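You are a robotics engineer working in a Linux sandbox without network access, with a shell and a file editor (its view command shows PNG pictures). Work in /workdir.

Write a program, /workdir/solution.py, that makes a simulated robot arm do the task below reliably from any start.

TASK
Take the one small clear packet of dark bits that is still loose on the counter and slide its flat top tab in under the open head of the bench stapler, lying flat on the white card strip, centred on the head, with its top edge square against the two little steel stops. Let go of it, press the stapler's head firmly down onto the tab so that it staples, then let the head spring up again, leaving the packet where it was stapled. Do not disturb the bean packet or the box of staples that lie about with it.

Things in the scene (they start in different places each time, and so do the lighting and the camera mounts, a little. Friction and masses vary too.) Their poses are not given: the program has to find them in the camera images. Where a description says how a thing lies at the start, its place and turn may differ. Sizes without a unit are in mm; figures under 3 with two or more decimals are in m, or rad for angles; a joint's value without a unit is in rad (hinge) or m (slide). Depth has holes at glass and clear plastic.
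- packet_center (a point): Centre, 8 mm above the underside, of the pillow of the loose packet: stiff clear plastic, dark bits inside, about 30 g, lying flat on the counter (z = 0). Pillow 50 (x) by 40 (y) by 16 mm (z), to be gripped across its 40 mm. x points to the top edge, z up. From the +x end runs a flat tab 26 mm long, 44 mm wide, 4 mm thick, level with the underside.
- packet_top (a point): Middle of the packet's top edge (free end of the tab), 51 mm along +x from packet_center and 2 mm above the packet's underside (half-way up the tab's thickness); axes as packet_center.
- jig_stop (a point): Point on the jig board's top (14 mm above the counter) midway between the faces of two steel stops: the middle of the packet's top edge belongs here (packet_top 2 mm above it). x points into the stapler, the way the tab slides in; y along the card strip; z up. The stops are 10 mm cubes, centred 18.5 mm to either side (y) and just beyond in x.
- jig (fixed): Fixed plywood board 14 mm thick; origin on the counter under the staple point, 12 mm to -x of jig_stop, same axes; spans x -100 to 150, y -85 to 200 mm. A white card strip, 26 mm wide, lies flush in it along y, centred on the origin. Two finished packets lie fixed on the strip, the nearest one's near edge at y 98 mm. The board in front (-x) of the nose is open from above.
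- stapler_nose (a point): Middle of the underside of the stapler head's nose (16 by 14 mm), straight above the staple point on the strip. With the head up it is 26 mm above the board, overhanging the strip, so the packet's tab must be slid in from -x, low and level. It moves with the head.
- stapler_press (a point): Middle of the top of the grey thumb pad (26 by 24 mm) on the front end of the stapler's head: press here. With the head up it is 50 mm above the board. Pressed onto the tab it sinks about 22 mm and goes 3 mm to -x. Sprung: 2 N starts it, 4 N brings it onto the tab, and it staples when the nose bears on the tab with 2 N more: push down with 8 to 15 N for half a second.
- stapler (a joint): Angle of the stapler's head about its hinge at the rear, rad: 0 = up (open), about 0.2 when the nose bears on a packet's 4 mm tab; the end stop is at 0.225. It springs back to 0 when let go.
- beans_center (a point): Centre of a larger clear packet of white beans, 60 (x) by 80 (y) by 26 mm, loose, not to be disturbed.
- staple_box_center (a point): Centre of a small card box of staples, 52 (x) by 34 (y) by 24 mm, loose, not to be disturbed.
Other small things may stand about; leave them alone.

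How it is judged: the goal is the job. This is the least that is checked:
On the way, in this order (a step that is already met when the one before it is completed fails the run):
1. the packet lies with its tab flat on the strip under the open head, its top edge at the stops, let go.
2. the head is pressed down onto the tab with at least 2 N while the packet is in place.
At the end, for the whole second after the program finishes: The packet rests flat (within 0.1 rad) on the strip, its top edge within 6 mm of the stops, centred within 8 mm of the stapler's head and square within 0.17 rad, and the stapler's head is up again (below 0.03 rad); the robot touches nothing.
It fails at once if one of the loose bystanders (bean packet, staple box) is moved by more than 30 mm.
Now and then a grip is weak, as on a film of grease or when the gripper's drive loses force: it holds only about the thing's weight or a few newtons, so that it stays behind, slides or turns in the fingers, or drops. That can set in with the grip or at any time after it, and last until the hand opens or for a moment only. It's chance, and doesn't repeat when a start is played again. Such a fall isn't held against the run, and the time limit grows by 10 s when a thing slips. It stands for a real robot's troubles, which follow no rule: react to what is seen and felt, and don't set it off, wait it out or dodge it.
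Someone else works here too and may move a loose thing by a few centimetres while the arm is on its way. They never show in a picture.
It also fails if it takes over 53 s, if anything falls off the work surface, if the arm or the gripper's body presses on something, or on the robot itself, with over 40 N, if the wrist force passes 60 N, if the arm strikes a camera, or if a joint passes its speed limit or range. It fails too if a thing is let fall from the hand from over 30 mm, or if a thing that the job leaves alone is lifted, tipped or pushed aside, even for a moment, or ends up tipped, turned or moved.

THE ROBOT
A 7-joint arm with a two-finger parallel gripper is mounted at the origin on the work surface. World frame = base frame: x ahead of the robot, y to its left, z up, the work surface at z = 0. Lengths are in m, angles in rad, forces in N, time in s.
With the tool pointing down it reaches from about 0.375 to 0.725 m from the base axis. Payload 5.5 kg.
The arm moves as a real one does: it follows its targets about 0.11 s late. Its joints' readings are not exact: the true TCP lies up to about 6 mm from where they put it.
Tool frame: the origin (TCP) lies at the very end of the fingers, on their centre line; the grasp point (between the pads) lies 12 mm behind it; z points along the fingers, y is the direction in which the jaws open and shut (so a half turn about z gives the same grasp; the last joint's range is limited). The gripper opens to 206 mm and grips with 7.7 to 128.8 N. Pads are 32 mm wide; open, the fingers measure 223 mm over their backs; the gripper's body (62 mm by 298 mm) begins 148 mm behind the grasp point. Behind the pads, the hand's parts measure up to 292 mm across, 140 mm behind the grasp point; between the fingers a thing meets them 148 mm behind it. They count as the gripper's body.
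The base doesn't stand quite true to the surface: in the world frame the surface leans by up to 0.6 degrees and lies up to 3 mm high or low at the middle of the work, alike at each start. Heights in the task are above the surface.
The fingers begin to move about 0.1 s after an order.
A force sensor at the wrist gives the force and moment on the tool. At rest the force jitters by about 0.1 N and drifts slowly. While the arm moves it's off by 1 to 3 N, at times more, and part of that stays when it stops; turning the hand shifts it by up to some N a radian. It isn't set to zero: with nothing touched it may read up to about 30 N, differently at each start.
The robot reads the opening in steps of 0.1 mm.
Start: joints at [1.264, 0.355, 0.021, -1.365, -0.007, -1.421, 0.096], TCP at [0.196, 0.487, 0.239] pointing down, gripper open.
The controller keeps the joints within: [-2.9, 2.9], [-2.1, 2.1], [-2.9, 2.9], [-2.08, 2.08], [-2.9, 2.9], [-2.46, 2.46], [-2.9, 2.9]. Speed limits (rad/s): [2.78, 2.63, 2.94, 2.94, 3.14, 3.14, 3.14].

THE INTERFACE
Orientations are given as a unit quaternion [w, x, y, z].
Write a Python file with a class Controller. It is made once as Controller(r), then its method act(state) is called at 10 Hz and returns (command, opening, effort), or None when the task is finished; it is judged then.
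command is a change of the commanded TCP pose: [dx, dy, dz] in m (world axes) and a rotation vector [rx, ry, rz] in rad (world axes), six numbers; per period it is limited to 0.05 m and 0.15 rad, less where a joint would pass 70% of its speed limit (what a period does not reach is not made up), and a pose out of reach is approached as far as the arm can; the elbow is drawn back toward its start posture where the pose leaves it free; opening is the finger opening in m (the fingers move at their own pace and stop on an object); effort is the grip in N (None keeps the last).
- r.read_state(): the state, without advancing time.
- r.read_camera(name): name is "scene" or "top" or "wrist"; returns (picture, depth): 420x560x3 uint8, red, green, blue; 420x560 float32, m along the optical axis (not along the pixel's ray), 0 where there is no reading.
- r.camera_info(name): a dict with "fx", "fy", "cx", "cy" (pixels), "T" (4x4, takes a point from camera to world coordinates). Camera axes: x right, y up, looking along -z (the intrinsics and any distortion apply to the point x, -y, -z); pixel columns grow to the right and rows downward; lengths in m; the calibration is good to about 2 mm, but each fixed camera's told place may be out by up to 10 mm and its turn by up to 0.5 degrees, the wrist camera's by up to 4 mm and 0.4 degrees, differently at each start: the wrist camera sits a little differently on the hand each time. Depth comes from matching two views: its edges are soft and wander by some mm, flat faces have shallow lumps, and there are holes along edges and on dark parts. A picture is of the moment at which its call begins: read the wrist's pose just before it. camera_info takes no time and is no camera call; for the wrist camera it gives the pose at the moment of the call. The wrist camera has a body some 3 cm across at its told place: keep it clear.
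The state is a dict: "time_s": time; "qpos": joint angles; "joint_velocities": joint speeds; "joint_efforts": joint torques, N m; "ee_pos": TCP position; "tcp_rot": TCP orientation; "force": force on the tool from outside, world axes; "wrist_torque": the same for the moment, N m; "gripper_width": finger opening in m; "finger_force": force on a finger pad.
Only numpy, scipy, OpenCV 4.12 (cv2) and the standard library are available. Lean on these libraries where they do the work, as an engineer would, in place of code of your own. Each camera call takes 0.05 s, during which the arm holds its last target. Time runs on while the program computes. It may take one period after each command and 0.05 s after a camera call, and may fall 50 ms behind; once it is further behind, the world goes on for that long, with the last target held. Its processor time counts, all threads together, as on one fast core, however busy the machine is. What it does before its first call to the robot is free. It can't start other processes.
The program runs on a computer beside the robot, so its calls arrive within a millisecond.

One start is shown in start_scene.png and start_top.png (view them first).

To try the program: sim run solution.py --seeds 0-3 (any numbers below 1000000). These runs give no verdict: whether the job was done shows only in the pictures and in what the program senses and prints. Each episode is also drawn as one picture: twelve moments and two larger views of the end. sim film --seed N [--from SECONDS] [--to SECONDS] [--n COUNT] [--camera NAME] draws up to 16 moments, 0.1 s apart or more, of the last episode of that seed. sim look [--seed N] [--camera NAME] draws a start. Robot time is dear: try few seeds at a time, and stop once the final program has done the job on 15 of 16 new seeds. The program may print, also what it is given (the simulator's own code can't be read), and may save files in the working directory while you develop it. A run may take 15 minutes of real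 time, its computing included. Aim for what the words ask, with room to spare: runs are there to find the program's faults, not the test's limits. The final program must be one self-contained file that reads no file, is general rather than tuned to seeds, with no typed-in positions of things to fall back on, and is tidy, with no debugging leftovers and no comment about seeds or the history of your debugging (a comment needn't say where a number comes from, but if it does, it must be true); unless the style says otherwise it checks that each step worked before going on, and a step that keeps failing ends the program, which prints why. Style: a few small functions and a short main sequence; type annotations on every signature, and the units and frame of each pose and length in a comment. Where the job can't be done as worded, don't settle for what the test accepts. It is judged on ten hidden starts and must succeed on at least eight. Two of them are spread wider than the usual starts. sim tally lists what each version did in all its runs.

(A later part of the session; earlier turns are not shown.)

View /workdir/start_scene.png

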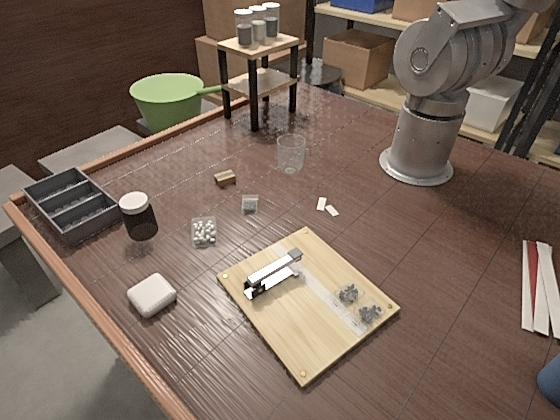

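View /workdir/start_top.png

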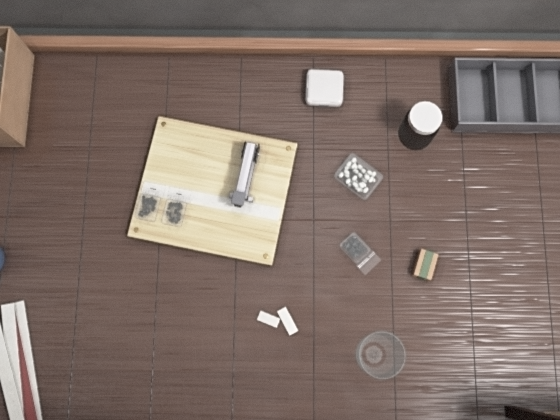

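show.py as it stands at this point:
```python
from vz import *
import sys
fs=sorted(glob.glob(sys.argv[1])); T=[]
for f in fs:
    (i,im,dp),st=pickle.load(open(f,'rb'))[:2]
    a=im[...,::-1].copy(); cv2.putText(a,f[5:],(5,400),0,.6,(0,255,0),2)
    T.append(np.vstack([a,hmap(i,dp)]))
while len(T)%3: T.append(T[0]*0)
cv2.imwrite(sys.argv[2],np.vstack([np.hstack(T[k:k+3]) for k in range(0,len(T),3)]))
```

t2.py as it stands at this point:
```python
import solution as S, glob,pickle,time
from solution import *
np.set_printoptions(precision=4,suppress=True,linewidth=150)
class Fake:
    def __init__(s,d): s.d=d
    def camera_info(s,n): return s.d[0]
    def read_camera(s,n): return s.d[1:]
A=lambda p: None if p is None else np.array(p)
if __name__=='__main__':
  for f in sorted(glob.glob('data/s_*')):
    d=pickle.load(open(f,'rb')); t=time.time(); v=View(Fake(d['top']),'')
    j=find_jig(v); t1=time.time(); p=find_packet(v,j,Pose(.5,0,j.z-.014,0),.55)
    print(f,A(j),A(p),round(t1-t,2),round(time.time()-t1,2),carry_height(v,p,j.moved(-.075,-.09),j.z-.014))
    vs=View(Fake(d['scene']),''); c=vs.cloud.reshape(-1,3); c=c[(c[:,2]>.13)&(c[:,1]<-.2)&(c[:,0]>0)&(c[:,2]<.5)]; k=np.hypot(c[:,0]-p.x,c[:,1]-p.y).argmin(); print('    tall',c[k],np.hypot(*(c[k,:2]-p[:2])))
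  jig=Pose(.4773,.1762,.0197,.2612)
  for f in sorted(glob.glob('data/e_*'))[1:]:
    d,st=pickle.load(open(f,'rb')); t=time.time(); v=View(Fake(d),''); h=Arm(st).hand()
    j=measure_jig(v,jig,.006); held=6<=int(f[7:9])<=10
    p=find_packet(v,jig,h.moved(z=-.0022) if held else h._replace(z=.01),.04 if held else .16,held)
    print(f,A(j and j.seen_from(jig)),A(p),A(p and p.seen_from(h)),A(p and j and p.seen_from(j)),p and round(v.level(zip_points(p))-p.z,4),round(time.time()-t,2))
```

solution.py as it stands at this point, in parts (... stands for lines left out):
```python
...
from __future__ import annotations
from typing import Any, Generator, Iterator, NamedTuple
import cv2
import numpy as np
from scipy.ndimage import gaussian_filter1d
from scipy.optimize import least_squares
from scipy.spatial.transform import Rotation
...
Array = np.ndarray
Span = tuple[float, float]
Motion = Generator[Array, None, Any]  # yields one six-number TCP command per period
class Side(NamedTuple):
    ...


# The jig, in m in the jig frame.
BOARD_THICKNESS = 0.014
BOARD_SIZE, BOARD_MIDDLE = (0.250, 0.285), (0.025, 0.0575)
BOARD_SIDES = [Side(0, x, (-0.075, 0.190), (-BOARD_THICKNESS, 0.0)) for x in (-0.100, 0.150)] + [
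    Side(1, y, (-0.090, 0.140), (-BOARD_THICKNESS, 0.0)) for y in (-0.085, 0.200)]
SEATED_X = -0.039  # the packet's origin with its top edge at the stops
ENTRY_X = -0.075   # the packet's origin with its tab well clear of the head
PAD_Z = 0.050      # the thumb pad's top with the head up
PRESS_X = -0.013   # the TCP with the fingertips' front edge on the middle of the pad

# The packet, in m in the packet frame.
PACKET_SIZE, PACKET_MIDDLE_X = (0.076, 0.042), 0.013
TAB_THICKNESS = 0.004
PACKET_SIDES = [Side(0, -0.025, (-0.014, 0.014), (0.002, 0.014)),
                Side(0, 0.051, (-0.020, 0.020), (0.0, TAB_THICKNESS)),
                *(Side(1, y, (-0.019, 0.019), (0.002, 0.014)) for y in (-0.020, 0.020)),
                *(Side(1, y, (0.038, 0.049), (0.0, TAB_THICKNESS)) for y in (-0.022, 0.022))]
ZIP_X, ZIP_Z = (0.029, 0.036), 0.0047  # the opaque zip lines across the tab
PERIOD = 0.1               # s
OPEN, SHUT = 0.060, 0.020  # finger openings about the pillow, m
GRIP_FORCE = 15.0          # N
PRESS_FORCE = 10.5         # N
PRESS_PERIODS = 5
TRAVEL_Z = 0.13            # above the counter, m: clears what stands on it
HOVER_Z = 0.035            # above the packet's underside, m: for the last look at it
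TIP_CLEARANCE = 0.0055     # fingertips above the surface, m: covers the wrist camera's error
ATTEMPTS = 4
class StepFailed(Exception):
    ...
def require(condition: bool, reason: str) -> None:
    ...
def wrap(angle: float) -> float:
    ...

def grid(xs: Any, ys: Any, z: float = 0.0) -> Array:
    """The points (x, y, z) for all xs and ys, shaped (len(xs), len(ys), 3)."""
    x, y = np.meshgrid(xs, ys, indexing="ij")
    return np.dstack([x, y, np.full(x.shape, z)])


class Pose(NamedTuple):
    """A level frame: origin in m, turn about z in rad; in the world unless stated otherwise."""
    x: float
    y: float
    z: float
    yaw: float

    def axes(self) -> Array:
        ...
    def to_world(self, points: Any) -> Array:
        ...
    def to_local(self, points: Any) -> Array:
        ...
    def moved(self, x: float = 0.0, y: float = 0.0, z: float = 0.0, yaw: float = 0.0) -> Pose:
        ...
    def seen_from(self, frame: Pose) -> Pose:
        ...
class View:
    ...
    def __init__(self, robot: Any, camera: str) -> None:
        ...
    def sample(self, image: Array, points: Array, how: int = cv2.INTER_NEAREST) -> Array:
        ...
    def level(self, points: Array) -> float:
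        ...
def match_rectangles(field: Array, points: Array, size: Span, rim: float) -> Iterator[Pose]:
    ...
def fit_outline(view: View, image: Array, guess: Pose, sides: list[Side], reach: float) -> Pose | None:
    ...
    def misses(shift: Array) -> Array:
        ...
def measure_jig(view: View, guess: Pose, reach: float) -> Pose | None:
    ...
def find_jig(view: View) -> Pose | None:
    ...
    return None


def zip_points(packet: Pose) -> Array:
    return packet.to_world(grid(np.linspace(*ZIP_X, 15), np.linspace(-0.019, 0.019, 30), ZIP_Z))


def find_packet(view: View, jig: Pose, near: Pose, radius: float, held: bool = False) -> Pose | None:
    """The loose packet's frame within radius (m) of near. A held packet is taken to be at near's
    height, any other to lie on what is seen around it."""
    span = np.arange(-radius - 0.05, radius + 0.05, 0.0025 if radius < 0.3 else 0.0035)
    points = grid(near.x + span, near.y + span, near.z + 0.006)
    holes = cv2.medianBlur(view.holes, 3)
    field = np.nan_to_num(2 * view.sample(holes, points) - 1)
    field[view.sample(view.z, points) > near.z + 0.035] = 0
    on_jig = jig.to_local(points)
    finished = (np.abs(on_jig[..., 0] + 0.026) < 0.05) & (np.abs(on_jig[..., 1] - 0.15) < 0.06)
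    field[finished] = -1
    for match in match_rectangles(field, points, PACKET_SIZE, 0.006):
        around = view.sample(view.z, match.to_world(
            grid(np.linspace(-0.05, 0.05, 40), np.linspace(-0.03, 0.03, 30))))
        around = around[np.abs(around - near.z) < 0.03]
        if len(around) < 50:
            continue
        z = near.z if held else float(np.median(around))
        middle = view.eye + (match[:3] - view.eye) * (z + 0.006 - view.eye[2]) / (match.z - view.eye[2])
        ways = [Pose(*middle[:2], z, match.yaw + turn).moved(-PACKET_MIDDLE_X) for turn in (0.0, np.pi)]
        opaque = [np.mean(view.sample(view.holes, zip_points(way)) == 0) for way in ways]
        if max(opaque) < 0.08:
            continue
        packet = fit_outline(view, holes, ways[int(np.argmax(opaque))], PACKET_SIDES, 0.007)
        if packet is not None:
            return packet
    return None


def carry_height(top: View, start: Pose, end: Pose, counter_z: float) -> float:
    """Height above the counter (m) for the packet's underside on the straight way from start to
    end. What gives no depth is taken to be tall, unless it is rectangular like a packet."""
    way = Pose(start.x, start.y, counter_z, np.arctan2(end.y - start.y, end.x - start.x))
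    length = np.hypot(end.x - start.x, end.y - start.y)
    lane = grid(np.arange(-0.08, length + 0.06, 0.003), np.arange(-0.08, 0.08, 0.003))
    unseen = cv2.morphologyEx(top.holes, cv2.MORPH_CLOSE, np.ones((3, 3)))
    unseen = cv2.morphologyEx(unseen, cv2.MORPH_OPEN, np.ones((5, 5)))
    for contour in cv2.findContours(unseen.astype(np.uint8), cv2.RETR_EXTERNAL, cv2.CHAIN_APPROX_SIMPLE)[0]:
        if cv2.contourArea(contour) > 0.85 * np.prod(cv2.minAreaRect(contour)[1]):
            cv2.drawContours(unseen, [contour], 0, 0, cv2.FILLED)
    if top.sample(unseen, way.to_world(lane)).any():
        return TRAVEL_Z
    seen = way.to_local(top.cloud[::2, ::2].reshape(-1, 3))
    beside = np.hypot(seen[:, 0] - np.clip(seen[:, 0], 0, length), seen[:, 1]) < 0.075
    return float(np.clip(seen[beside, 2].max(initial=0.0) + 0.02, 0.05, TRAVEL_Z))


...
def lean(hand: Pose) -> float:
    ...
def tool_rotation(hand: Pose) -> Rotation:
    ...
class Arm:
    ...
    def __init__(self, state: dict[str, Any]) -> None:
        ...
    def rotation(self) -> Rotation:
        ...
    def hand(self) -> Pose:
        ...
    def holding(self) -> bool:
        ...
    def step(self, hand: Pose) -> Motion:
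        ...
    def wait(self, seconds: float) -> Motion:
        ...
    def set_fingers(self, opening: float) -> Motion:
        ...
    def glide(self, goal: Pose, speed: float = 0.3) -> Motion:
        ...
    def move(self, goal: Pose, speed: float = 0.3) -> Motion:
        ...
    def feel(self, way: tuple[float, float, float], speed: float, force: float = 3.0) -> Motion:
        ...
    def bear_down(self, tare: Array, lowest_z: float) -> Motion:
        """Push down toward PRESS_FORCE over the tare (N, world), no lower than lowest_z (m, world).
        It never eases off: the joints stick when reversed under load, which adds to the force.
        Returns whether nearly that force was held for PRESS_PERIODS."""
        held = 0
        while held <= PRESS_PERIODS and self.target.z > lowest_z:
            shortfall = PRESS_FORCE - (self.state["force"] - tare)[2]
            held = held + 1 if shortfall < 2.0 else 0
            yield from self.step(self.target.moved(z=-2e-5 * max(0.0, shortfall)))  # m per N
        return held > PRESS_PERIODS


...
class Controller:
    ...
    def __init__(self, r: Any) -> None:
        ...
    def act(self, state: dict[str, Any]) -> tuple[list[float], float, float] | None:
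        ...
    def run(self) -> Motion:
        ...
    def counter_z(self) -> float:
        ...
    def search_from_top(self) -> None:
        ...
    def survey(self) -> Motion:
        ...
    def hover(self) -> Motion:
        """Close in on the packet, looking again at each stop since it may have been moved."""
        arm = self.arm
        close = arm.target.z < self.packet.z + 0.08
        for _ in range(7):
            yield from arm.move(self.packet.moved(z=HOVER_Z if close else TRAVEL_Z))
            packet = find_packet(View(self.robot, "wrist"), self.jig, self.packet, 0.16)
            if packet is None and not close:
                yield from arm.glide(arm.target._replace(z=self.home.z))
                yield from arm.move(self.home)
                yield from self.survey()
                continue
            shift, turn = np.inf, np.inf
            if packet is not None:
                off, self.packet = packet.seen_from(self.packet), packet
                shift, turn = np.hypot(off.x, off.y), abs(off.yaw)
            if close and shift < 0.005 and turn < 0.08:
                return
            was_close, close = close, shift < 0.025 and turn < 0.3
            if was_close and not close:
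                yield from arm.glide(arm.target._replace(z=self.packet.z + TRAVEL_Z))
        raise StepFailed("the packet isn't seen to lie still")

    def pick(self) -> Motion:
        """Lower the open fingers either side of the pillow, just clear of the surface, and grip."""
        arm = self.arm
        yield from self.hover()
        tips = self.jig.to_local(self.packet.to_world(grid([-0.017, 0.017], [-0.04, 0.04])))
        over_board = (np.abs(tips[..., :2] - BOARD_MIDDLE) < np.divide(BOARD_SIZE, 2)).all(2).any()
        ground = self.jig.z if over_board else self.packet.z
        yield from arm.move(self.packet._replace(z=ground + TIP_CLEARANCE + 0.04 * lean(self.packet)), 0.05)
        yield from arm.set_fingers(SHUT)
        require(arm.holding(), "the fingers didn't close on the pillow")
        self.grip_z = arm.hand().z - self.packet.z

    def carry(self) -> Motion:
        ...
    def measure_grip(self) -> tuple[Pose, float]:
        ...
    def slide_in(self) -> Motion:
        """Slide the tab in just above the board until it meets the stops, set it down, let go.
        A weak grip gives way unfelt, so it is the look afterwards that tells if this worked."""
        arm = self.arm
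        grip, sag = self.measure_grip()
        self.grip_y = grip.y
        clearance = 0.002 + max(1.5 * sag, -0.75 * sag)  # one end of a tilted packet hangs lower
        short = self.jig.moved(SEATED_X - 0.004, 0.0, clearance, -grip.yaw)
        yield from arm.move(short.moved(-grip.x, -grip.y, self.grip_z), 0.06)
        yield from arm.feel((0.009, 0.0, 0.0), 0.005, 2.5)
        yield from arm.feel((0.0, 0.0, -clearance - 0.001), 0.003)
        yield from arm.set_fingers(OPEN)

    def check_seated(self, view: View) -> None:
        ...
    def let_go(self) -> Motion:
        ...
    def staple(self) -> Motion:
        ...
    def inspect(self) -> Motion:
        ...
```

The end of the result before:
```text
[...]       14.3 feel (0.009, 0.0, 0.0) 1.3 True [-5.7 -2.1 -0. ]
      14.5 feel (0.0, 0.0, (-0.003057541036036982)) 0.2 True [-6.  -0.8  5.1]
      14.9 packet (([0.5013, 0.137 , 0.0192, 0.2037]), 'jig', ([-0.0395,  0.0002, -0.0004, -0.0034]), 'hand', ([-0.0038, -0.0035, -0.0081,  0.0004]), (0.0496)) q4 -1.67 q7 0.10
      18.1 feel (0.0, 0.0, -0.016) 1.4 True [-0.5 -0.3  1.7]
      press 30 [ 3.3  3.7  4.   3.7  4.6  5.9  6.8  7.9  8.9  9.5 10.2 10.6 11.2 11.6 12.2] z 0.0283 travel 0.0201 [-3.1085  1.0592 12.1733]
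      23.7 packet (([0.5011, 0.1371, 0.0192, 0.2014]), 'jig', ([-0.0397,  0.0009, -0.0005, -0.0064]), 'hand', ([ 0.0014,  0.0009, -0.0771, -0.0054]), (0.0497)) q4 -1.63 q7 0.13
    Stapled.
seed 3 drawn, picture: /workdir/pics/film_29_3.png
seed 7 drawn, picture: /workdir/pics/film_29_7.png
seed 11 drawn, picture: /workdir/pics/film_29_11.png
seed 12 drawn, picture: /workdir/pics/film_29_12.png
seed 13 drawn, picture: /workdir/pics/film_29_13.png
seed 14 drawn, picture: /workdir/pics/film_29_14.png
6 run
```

```bash
cd /workdir; python3 - <<'E'
s=open('solution.py').read()
def rep(a,b):
    global s
    assert s.count(a)==1,a
    s=s.replace(a,b)
rep('''        while held <= PRESS_PERIODS and self.target.z > lowest_z:
            shortfall = PRESS_FORCE - (self.state["force"] - tare)[2]
            held = held + 1 if shortfall < 2.0 else 0
''','''        while self.target.z > lowest_z:
            shortfall = PRESS_FORCE - (self.state["force"] - tare)[2]
            held = held + 1 if shortfall < 2.0 else 0
            if held > PRESS_PERIODS:
                return True
''')
rep("        return held > PRESS_PERIODS\n","        return False\n")
rep("-clearance - 0.001), 0.003)","-clearance - 0.001), 0.003, 6.0)")
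open('solution.py','w').write(s)
E
cat > inj.py <<'E'

_C2=Controller
class Controller(_C2):
    n=0
    def act(s,st):
        o=super().act(st)
        if o is None: return o
        if MODE=='drop':
            y=s.arm.hand().seen_from(s.jig).y
            if (s.n==0 and s.arm.holding() and y>YD) or 0<s.n<3:
                s.n+=1; print('  inject',st['time_s'],y); return o[0],0.044,o[2]
        return o
    def measure_grip(s):
        g,sag=super().measure_grip()
        if MODE=='seat' and s.n==0: s.n=1; g=g._replace(y=g.y+.007,yaw=g.yaw+.1)
        return g,sag
if MODE=='seat':
    def lean(hand): return max(0.0, 0.475 - np.hypot(hand.x, hand.y)) / 0.47
E
t(){ (cat solution.py hook.py; echo "MODE='$1';YD=$2"; cat inj.py) > dev_$1$3.py; sim run dev_$1$3.py --seeds $3 | sed 's/array//g; s/np.float64//g; s/(forces smoothed[^)]*)//'; }
t drop -0.25 0 > a.log & t drop -0.11 5 > b.log & t seat 0 11 > c.log & wait; cat a.log b.log c.log
```

```text
seed 0: ran (37.22 s, 0.07 s of it while the program computed)
  peaks : {'wrist_N': 16.31, 'joint_speed': 0.52}
  printed:
    id 2ab71
      0.0 packet (([ 0.5909, -0.3075,  0.0128,  1.5222]), 'jig', ([ 0.0699, -0.3172, -0.0149,  1.8164]), 'hand', ([-0.5898, -0.663 , -0.2253,  0.3332]), (0.0018)) q4 -1.37 q7 0.10
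      6.1 packet (([ 0.5903, -0.3174,  0.0039,  1.5242]), 'jig', ([ 0.0797, -0.3198, -0.0158,  1.8244]), 'hand', ([-0.008 , -0.0003, -0.1402,  0.0023]), (0.0049)) q4 -1.10 q7 -1.84
      7.0 packet (([ 0.5905, -0.3172,  0.0037,  1.5225]), 'jig', ([ 0.0798, -0.3195, -0.0159,  1.8227]), 'hand', ([-0.0009, -0.0014, -0.0343, -0.0022]), (0.0047)) q4 -1.22 q7 -1.86
      8.9 weak True 1.6 0.039962
    Trying again: the packet slipped out of the fingers.
      9.3 weak False 0.0 0.020246
      10.8 packet (([ 0.5905, -0.3169,  0.0037,  1.5177]), 'jig', ([ 0.0797, -0.3193, -0.016 ,  1.8179]), 'hand', ([-0.0008, -0.0013, -0.0503, -0.005 ]), (0.005)) q4 -1.19 q7 -1.88
      inject 14.8167 -0.24033051260587315
      inject 14.9167 -0.22178361349051723
      15.0 weak True 0.0 0.04346
      inject 15.0167 -0.20256740863360367
    Trying again: the packet slipped out of the fingers.
      15.4 weak False 0.0 0.020988
      16.9 packet (([ 0.556 , -0.1736,  0.0043,  0.6393]), 'jig', ([ 0.0044, -0.1926, -0.0154,  0.9395]), 'hand', ([ 0.0059, -0.0789, -0.146 ,  0.4851]), (0.005)) q4 -1.44 q7 -0.29
      17.9 packet (([ 0.5578, -0.1751,  0.0044,  0.6417]), 'jig', ([ 0.0066, -0.1935, -0.0152,  0.9419]), 'hand', ([ 0.0017, -0.0006, -0.1327,  0.008 ]), (0.0048)) q4 -1.38 q7 -0.85
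      18.7 packet (([ 0.5577, -0.1753,  0.0042,  0.6359]), 'jig', ([ 0.0066, -0.1937, -0.0154,  0.9362]), 'hand', ([ 0.0007, -0.0017, -0.0336, -0.0084]), (0.0049)) q4 -1.50 q7 -0.86
      23.2 packet (([0.5355, 0.0311, 0.0243, 5.9846]), 'jig', ([-0.0769, -0.0026,  0.0047, -0.0036]), 'hand', ([-0.0002, -0.003 , -0.006 ,  0.002 ]), (0.0049)) q4 -1.61 q7 0.38
      25.5 feel (0.009, 0.0, 0.0) 1.1 True [-4.4  0.7 -1.2]
      26.0 feel (0.0, 0.0, (-0.0031325875803293523)) 0.5 True [-11.   -0.    6.3]
      26.4 packet (([0.573 , 0.0228, 0.0193, 5.9857]), 'jig', ([-0.0388,  0.0005, -0.0003, -0.0018]), 'hand', ([-0.0024, -0.0035, -0.0081, -0.0006]), (0.0498)) q4 -1.52 q7 0.41
      29.6 feel (0.0, 0.0, -0.016) 1.4 True [-1.2  0.3  1.4]
      press 37 [ 3.4  3.7  4.5  5.2  6.   6.8  7.5  8.2  8.4  9.   9.2  9.5  9.8 10.  10.2] z 0.0275 travel 0.0209 [-4.3297 -3.8568 10.2005]
      35.9 packet (([0.5731, 0.0231, 0.0194, 5.9855]), 'jig', ([-0.0384,  0.0008, -0.0002, -0.0007]), 'hand', ([ 0.0015,  0.0009, -0.0771, -0.0031]), (0.0494)) q4 -1.47 q7 0.43
    Stapled.
seed 0 drawn, picture: /workdir/pics/film_31_0.png
1 run
seed 5: ran (43.23 s, 0.07 s of it while the program computed)
  peaks : {'wrist_N': 15.79, 'joint_speed': 0.44}
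  printed:
    id b6eda
      0.0 packet (([ 0.4641, -0.2036,  0.0041,  5.2518]), 'jig', ([-0.0415, -0.2954, -0.0154, -0.897 ]), 'hand', ([-0.5407, -0.5066, -0.234 , -2.2204]), (0.0011)) q4 -1.37 q7 0.10
      5.1 packet (([ 0.4657, -0.2131,  0.0008,  5.2415]), 'jig', ([-0.0406, -0.2996, -0.016 , -0.8969]), 'hand', ([ 0.0089, -0.0063, -0.1325, -0.0122]), (0.0048)) q4 -1.52 q7 0.57
      6.0 packet (([ 0.4655, -0.2129,  0.0009,  5.2453]), 'jig', ([-0.0408, -0.2995, -0.016 , -0.8931]), 'hand', ([ 0.0008, -0.0015, -0.0348,  0.0051]), (0.0046)) q4 -1.66 q7 0.57
      inject 9.475 -0.09341694096465152
      inject 9.575 -0.07895248320992389
      9.7 weak True 0.0 0.04346
      inject 9.675 -0.06839738182292408
    Trying again: the packet slipped out of the fingers.
      10.1 weak False 0.0 0.020988
      11.6 packet (([0.4915, 0.0134, 0.015 , 3.0526]), 'jig', ([-0.0477, -0.0717, -0.0019, -3.0858]), 'hand', ([ 0.0264, -0.0424, -0.0379, -3.0858]), (0.0762)) q4 -1.83 q7 0.37
      16.0 packet (([0.464 , 0.0244, 0.0114, 6.1183]), 'jig', ([-0.0765, -0.0649, -0.0055, -0.0202]), 'hand', ([ 0.0285, -0.0079, -0.1339,  3.0662]), (0.0096)) q4 -1.72 q7 -2.84
      20.1 packet (([0.4648, 0.0163, 0.0037, 6.1133]), 'jig', ([-0.0745, -0.0728, -0.0132, -0.0252]), 'hand', ([ 0.0024, -0.0106, -0.1373, -0.0069]), (0.0174)) q4 -1.65 q7 0.22
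      21.0 packet (([0.4638, 0.017 , 0.0031, 6.1057]), 'jig', ([-0.0756, -0.0721, -0.0138, -0.0328]), 'hand', ([-0.0006,  0.0008, -0.0359, -0.0088]), (0.0178)) q4 -1.81 q7 0.19
      24.3 packet (([0.4732, 0.0843, 0.022 , 6.1094]), 'jig', ([-0.0767, -0.0042,  0.0051, -0.0319]), 'hand', ([-0.0004, -0.0032, -0.0183, -0.03  ]), (0.0177)) q4 -1.78 q7 0.36
    Trying again: the packet has shifted in the fingers.
      25.9 feel (0.0, 0.0, (-0.005966457486152651)) 1.3 False [-0.2  0.2  0.3]
      27.2 packet (([0.4775, 0.0843, 0.0162, 6.1402]), 'jig', ([-0.0725, -0.0037, -0.0007, -0.0011]), 'hand', ([ 0.0018, -0.0046, -0.0369,  0.0018]), (0.005)) q4 -1.77 q7 0.38
      29.9 packet (([0.4751, 0.0854, 0.0233, 6.1409]), 'jig', ([-0.0751, -0.003 ,  0.0063, -0.0014]), 'hand', ([-0.0004, -0.0037, -0.0066,  0.0022]), (0.0052)) q4 -1.80 q7 0.37
      32.0 feel (0.009, 0.0, 0.0) 0.9 True [-2.5  0.3  1.1]
      33.3 feel (0.0, 0.0, (-0.0034124075032547383)) 1.3 False [-9.4 -0.2  1.5]
      33.7 packet (([0.5114, 0.0842, 0.0166, 6.1409]), 'jig', ([-0.039 ,  0.0009, -0.0003, -0.0014]), 'hand', ([-0.0027, -0.0036, -0.007 ,  0.0006]), (0.0498)) q4 -1.70 q7 0.37
      36.8 feel (0.0, 0.0, -0.016) 1.1 True [-0.6  0.5  1.8]
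      press 26 [ 3.6  3.7  3.9  3.9  4.   5.1  6.4  7.5  8.2  8.8  9.2  9.7  9.9 10.  10.1] z 0.0314 travel 0.0195 [-2.1963 -1.2651 10.0991]
      41.9 packet (([0.512 , 0.0837, 0.0167, 6.1339]), 'jig', ([-0.0385,  0.001 , -0.0002, -0.0083]), 'hand', ([ 0.0025,  0.0011, -0.077 , -0.0094]), (0.0497)) q4 -1.64 q7 0.38
    Stapled.
seed 5 drawn, picture: /workdir/pics/film_30_5.png
1 run
seed 11: ran (35.58 s, 0.07 s of it while the program computed)
  peaks : {'wrist_N': 17.34, 'joint_speed': 0.25}
  printed:
    id 71d01
      0.0 packet (([ 0.3591, -0.2495,  0.006 ,  5.4345]), 'jig', ([-0.0039, -0.3967, -0.0136, -0.569 ]), 'hand', ([-0.6223, -0.4263, -0.2321, -2.0377]), (0.0007)) q4 -1.37 q7 0.10
      5.2 packet (([ 0.3636, -0.2546,  0.0016,  5.4296]), 'jig', ([-0.0047, -0.3969, -0.0161, -0.5613]), 'hand', ([ 0.0076, -0.0018, -0.1338, -0.0071]), (0.0048)) q4 -1.62 q7 0.22
      6.1 packet (([ 0.364 , -0.2539,  0.0013,  5.4264]), 'jig', ([-0.0045, -0.3961, -0.0164, -0.5646]), 'hand', ([ 0.    , -0.0001, -0.0356, -0.0025]), (0.0046)) q4 -1.77 q7 0.21
      13.4 packet (([0.4098, 0.1415, 0.024 , 5.9938]), 'jig', ([-0.0748, -0.0059,  0.0062,  0.0013]), 'hand', ([ 0.0012, -0.0039, -0.0077,  0.0046]), (0.0056)) q4 -1.85 q7 0.73
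      15.6 feel (0.009, 0.0, 0.0) 1.0 True [-2.7  1.4  0.7]
      16.9 feel (0.0, 0.0, (-0.003642255943400452)) 1.3 True [-4.7  0.5 11.1]
      17.3 packet (([0.444 , 0.13  , 0.0174, 5.884 ]), 'jig', ([-0.0387, -0.0072, -0.0003, -0.1085]), 'hand', ([ 0.0006, -0.0041, -0.0074, -0.004 ]), (0.0495)) q4 -1.83 q7 0.74
    Trying again: the packet lies 0.3, -7.2 mm and -0.11 rad off its seat.
      18.3 packet (([0.4436, 0.1298, 0.0174, 5.8836]), 'jig', ([-0.039 , -0.0074, -0.0004, -0.1089]), 'hand', ([ 0.0002, -0.0056, -0.0371, -0.0042]), (0.0496)) q4 -1.80 q7 0.74
      21.2 packet (([0.4095, 0.1446, 0.0242, 5.9944]), 'jig', ([-0.0758, -0.0031,  0.0064,  0.0029]), 'hand', ([-0.0006, -0.0042, -0.0074,  0.0015]), (0.0036)) q4 -1.83 q7 0.70
      23.5 feel (0.009, 0.0, 0.0) 1.0 True [-5.   1.6  1.9]
      25.1 feel (0.0, 0.0, (-0.0046855034343886255)) 1.6 True [-6.3  1.  11.4]
      25.5 packet (([0.4462, 0.1374, 0.0175, 5.9881]), 'jig', ([-0.0388,  0.0013,  0.    , -0.005 ]), 'hand', ([-0.0031, -0.005 , -0.0077, -0.0001]), (0.0495)) q4 -1.83 q7 0.65
      28.3 feel (0.0, 0.0, -0.016) 1.1 True [-1.1  0.5  1.9]
      press 34 [ 3.3  3.9  3.7  4.1  4.   4.3  5.6  7.   8.   9.1  9.7  9.9  9.9 10.1 10.4] z 0.0297 travel 0.0208 [-2.171  -5.4099 10.3978]
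      34.2 packet (([0.4461, 0.1366, 0.0176, 5.9958]), 'jig', ([-0.0388,  0.0011,  0.    ,  0.003 ]), 'hand', ([ 0.0008,  0.0008, -0.0761,  0.0032]), (0.0496)) q4 -1.75 q7 0.65
    Stapled.
seed 11 drawn, picture: /workdir/pics/film_32_11.png
1 run
```

```bash
cd /workdir; python3 show.py 'data/r_b6eda_0[4-9].pkl' m.png
```

View /workdir/m.png

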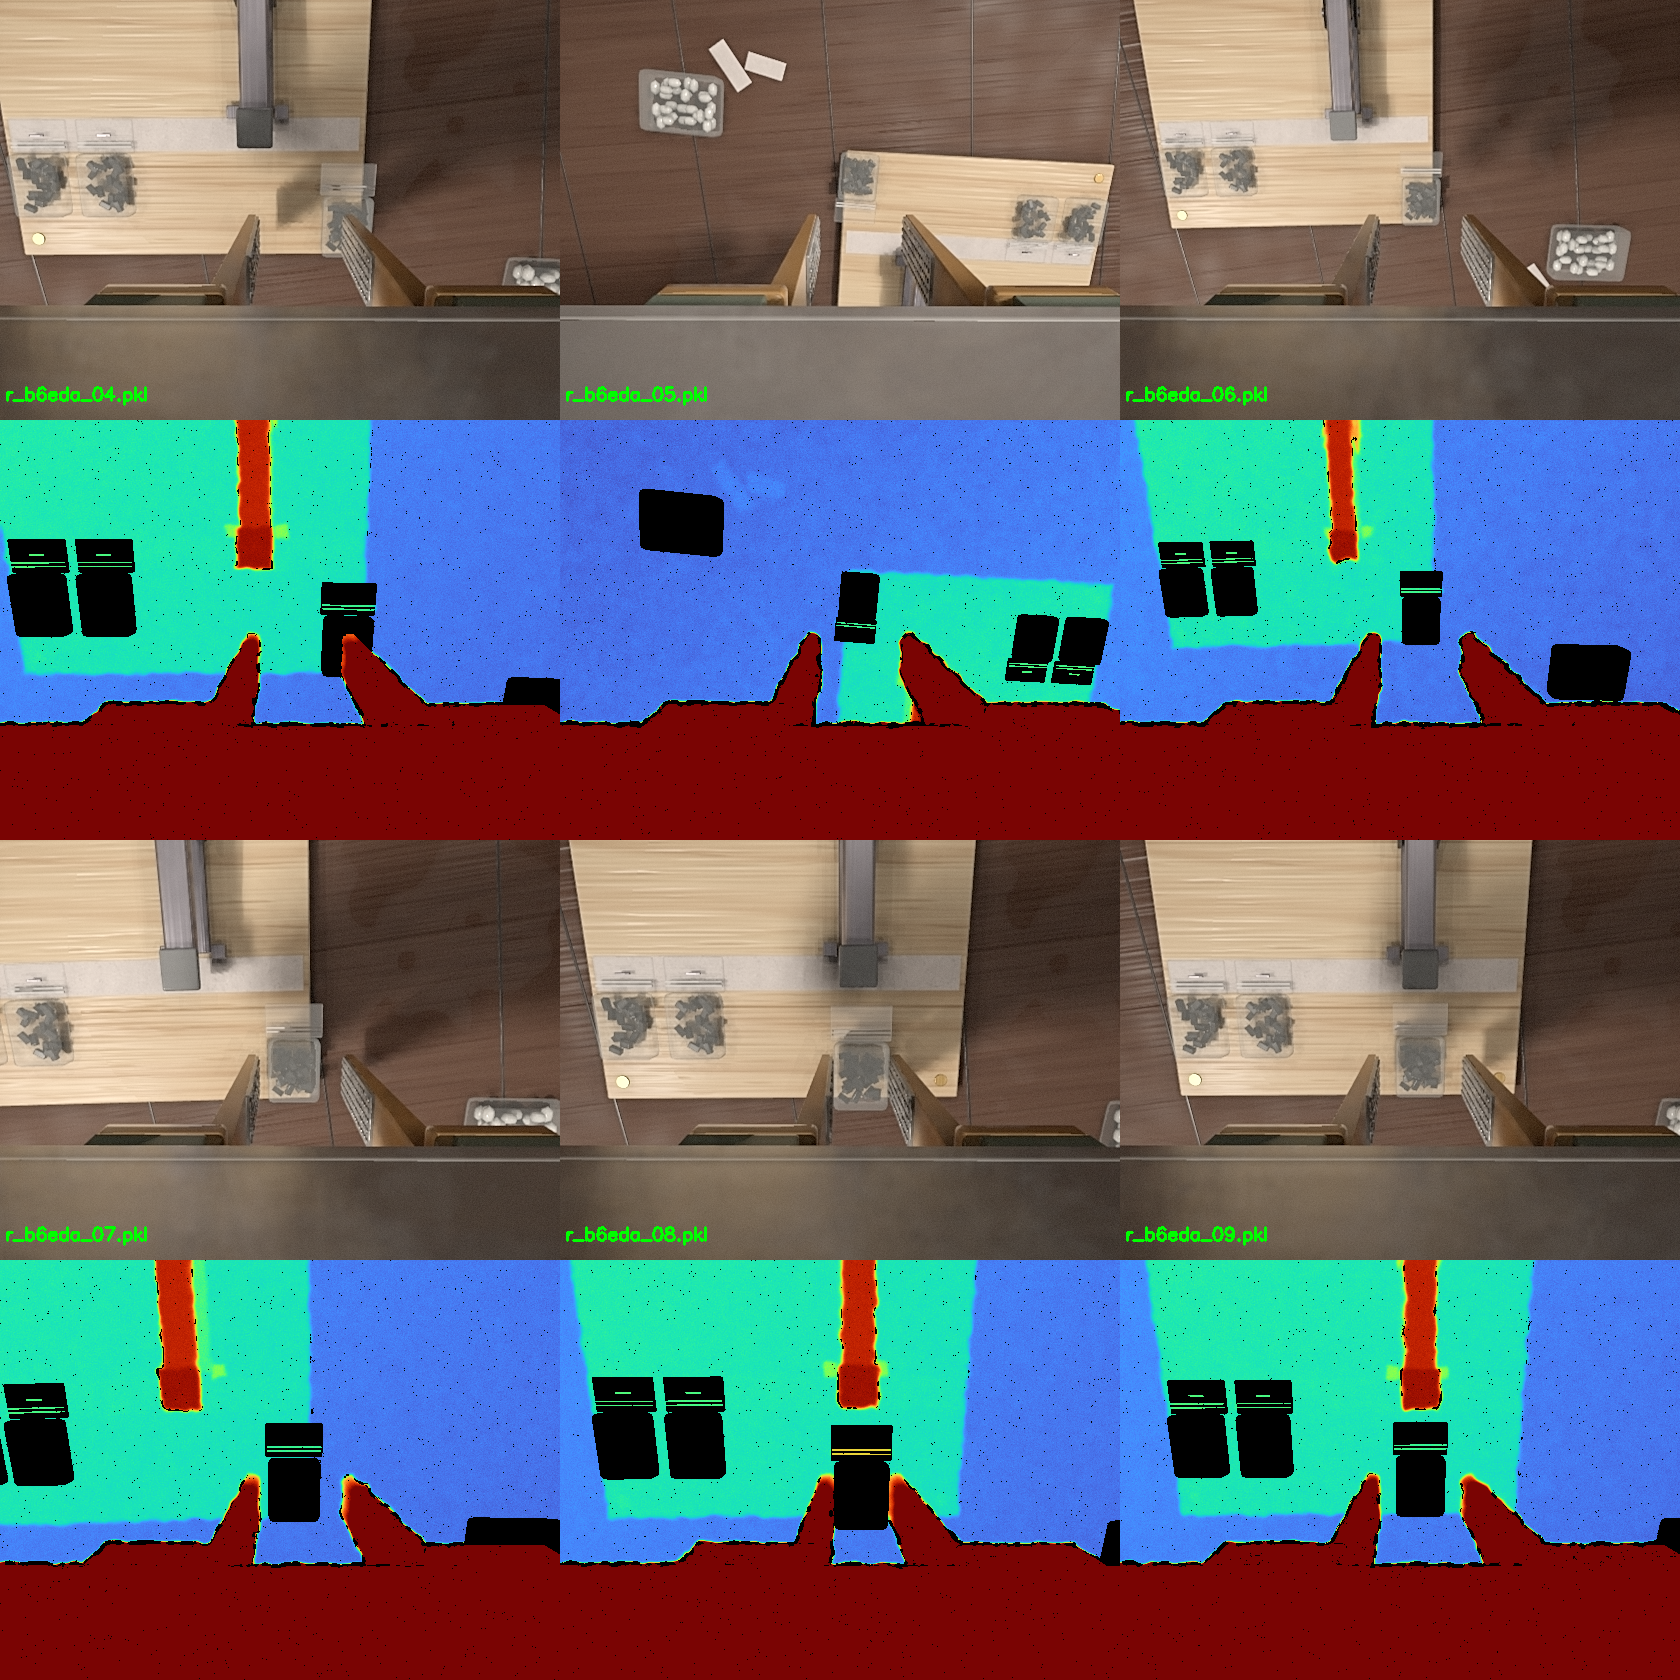

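```bash
cd /workdir; python3 - <<'E'
s=open('solution.py').read()
def rep(a,b):
    global s
    assert s.count(a)==1,a
    s=s.replace(a,b)
a=s.index("def find_packet("); b=s.index("def carry_height(")
s=s[:a]+'''def fit_packet(view: View, match: Pose, z: float, held: bool) -> Pose | None:
    """The packet frame for a matched hole, given the world z (m) of the underside, or of the
    surface around if it isn't held. The zip, which does give depth, tells which end the tab is."""
    def place(z: float, turn: float) -> Pose:
        middle = view.eye + (match[:3] - view.eye) * (z + 0.006 - view.eye[2]) / (match.z - view.eye[2])
        return Pose(*middle[:2], z, match.yaw + turn).moved(-PACKET_MIDDLE_X)

    zips = {}
    for turn in (0.0, np.pi):
        seen = view.sample(view.z, zip_points(place(z, turn)))
        zips[turn] = seen[seen < z + 0.025]
    turn = max(zips, key=lambda turn: len(zips[turn]))
    if len(zips[turn]) < 30:
        return None
    zip_says = float(np.percentile(zips[turn], 25)) - ZIP_Z
    if not held and zip_says > z + 0.005:  # it lies on something that it overhangs
        z = zip_says
    return fit_outline(view, cv2.medianBlur(view.holes, 3), place(z, turn), PACKET_SIDES, 0.007)


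def find_packet(view: View, jig: Pose, near: Pose, radius: float, held: bool = False) -> Pose | None:
    """The loose packet's frame within radius (m) of near; if held, it is at near's height."""
    span = np.arange(-radius - 0.05, radius + 0.05, 0.0025 if radius < 0.3 else 0.0035)
    points = grid(near.x + span, near.y + span, near.z + 0.006)
    field = np.nan_to_num(2 * view.sample(view.holes, points) - 1)
    field[view.sample(view.z, points) > near.z + 0.035] = 0
    field[within(jig.to_local(points), FINISHED_MIDDLE, FINISHED_SIZE)] = -1
    patch = grid(np.linspace(-0.05, 0.05, 40), np.linspace(-0.03, 0.03, 30))
    for match in match_rectangles(field, points, PACKET_SIZE, 0.006):
        around = view.sample(view.z, match.to_world(patch))
        around = around[np.abs(around - near.z) < 0.03]
        if len(around) > 50:
            packet = fit_packet(view, match, near.z if held else float(np.median(around)), held)
            if packet is not None:
                return packet
    return None


'''+s[b:]
rep('''class Pose(NamedTuple):''','''def within(points: Array, middle: Span, size: Span) -> Array:
    """Which points lie over the rectangle with that middle and size (m, the points' frame)."""
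    return (np.abs(points[..., :2] - middle) < np.divide(size, 2)).all(-1)


class Pose(NamedTuple):''')
rep("SEATED_X = -0.039 ","FINISHED_SIZE, FINISHED_MIDDLE = (0.100, 0.120), (-0.026, 0.150)  # covers the finished packets\nSEATED_X = -0.039 ")
rep('''        over_board = (np.abs(tips[..., :2] - BOARD_MIDDLE) < np.divide(BOARD_SIZE, 2)).all(2).any()
        ground = self.jig.z if over_board else self.packet.z
''','''        ground = self.packet.z
        if within(tips, BOARD_MIDDLE, BOARD_SIZE).any():
            ground = max(ground, self.jig.z)
''')
rep("close = arm.target.z < self.packet.z + 0.08","close = arm.target.z < self.packet.z + HOVER_Z + 0.001")
open('solution.py','w').write(s)
E
cat > t3.py <<'E'
from t2 import *
import collections
runs=collections.defaultdict(list)
for f in sorted(glob.glob('data/r_*')): runs[f[7:12]].append(f)
rng=np.random.default_rng(0)
for k,fs in runs.items():
    L=lambda f:(lambda d:(View(Fake(d[0]),''),Arm(d[1])))(pickle.load(open(f,'rb')))
    v,_=L(fs[0]); j=find_jig(v); p=find_packet(v,j,Pose(.5,0,j.z-.014,0),.55)
    v,_=L(fs[1]); j=measure_jig(v,measure_jig(v,j,.03),.006); bad=0
    for i in range(25):
        g=j.moved(*rng.uniform(-.023,.023,2),rng.uniform(-.018,.018),rng.uniform(-.025,.025))
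        a=measure_jig(v,g,.03); a=a and (measure_jig(v,a,.006) or a)
        bad+= a is None or np.abs(a.seen_from(j)).max()>.004
    print(k,A(p),'jig fails',bad)
    for f in fs[2:]:
        v,a=L(f); h=a.hand(); q=find_packet(v,j,h._replace(z=min(h.z,j.z)),.16)
        if k=='b6eda' or q is None or f==fs[-1]: print('   ',f,A(q and q.seen_from(j)))
for f in sorted(glob.glob('data/s_*')):
    v=View(Fake(pickle.load(open(f,'rb'))['top']),''); j=find_jig(v); print(A(find_packet(v,j,Pose(.5,0,j.z-.014,0),.55)))
E
python3 t3.py
```

```text
01376 [ 0.4037 -0.4409  0.0035  4.5203] jig fails 0
    data/r_01376_06.pkl [-0.0377  0.0002 -0.0001 -0.001 ]
2ab71 [ 0.5912 -0.3076  0.0123  1.5266] jig fails 0
    data/r_2ab71_10.pkl [-0.0374  0.0004 -0.0001  0.0021]
59e26 [ 0.5292 -0.3136  0.0045  4.8725] jig fails 0
    data/r_59e26_05.pkl None
    data/r_59e26_07.pkl [-0.0373  0.0012 -0.0002 -0.0033]
71d01 [ 0.3591 -0.2495  0.006   5.4345] jig fails 0
    data/r_71d01_09.pkl None
b6eda [ 0.4641 -0.2036  0.0041  5.2518] jig fails 1
    data/r_b6eda_02.pkl [-0.0406 -0.2996 -0.016  -0.8959]
    data/r_b6eda_03.pkl [-0.0408 -0.2995 -0.0159 -0.8922]
    data/r_b6eda_04.pkl [-0.0733 -0.0721 -0.0023 -0.0182]
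    data/r_b6eda_05.pkl [-0.0772 -0.0651 -0.0014 -0.0192]
    data/r_b6eda_06.pkl [-0.0725 -0.0722 -0.0012 -0.022 ]
    data/r_b6eda_07.pkl [-0.0726 -0.0719 -0.0013 -0.0221]
    data/r_b6eda_08.pkl [-0.0729 -0.0045  0.0175 -0.0033]
    data/r_b6eda_09.pkl [-0.0718 -0.0036 -0.0007  0.0009]
    data/r_b6eda_10.pkl [-0.0743 -0.0029  0.0065  0.0019]
    data/r_b6eda_11.pkl [-0.0382  0.0012 -0.0001  0.0024]
    data/r_b6eda_12.pkl None
c39ec [ 0.5571 -0.2769 -0.0062  4.2427] jig fails 0
    data/r_c39ec_07.pkl [-0.0379  0.0019 -0.0002  0.0095]
cb22b [ 0.6754 -0.1094  0.0065  2.0883] jig fails 0
    data/r_cb22b_06.pkl [-0.0385  0.0004 -0.0003 -0.0015]
ccec5 [ 0.4816 -0.1379  0.0101  6.0459] jig fails 0
    data/r_ccec5_07.pkl [-0.0393 -0.0001 -0.0001  0.0202]
cd346 [ 0.3797 -0.3209  0.0087  2.2495] jig fails 0
    data/r_cd346_07.pkl None
    data/r_cd346_08.pkl [-0.0382  0.0007 -0.0002  0.0073]
cec30 [ 0.4936 -0.1036 -0.0009  4.0954] jig fails 0
    data/r_cec30_06.pkl [-0.0384 -0.0005 -0.0002  0.0019]
db8e5 [ 0.6227 -0.132   0.0149  5.4995] jig fails 0
    data/r_db8e5_06.pkl [-0.0376  0.0021 -0.0002  0.0036]
[ 0.4037 -0.4409  0.0035  4.5203]
[ 0.5912 -0.3076  0.0123  1.5266]
[ 0.5292 -0.3136  0.0045  4.8725]
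[ 0.3591 -0.2495  0.006   5.4345]
[ 0.5816 -0.2823  0.0014  2.1793]
[ 0.4781 -0.0572 -0.0043  3.5004]
[ 0.4726 -0.078  -0.0135  0.3437]
[ 0.4262 -0.122   0.0073  0.3915]
[ 0.4641 -0.2036  0.0041  5.2518]
[ 0.5571 -0.2769 -0.0062  4.2427]
[ 0.3797 -0.3209  0.0087  2.2495]
[ 0.6227 -0.132   0.0149  5.4995]
```

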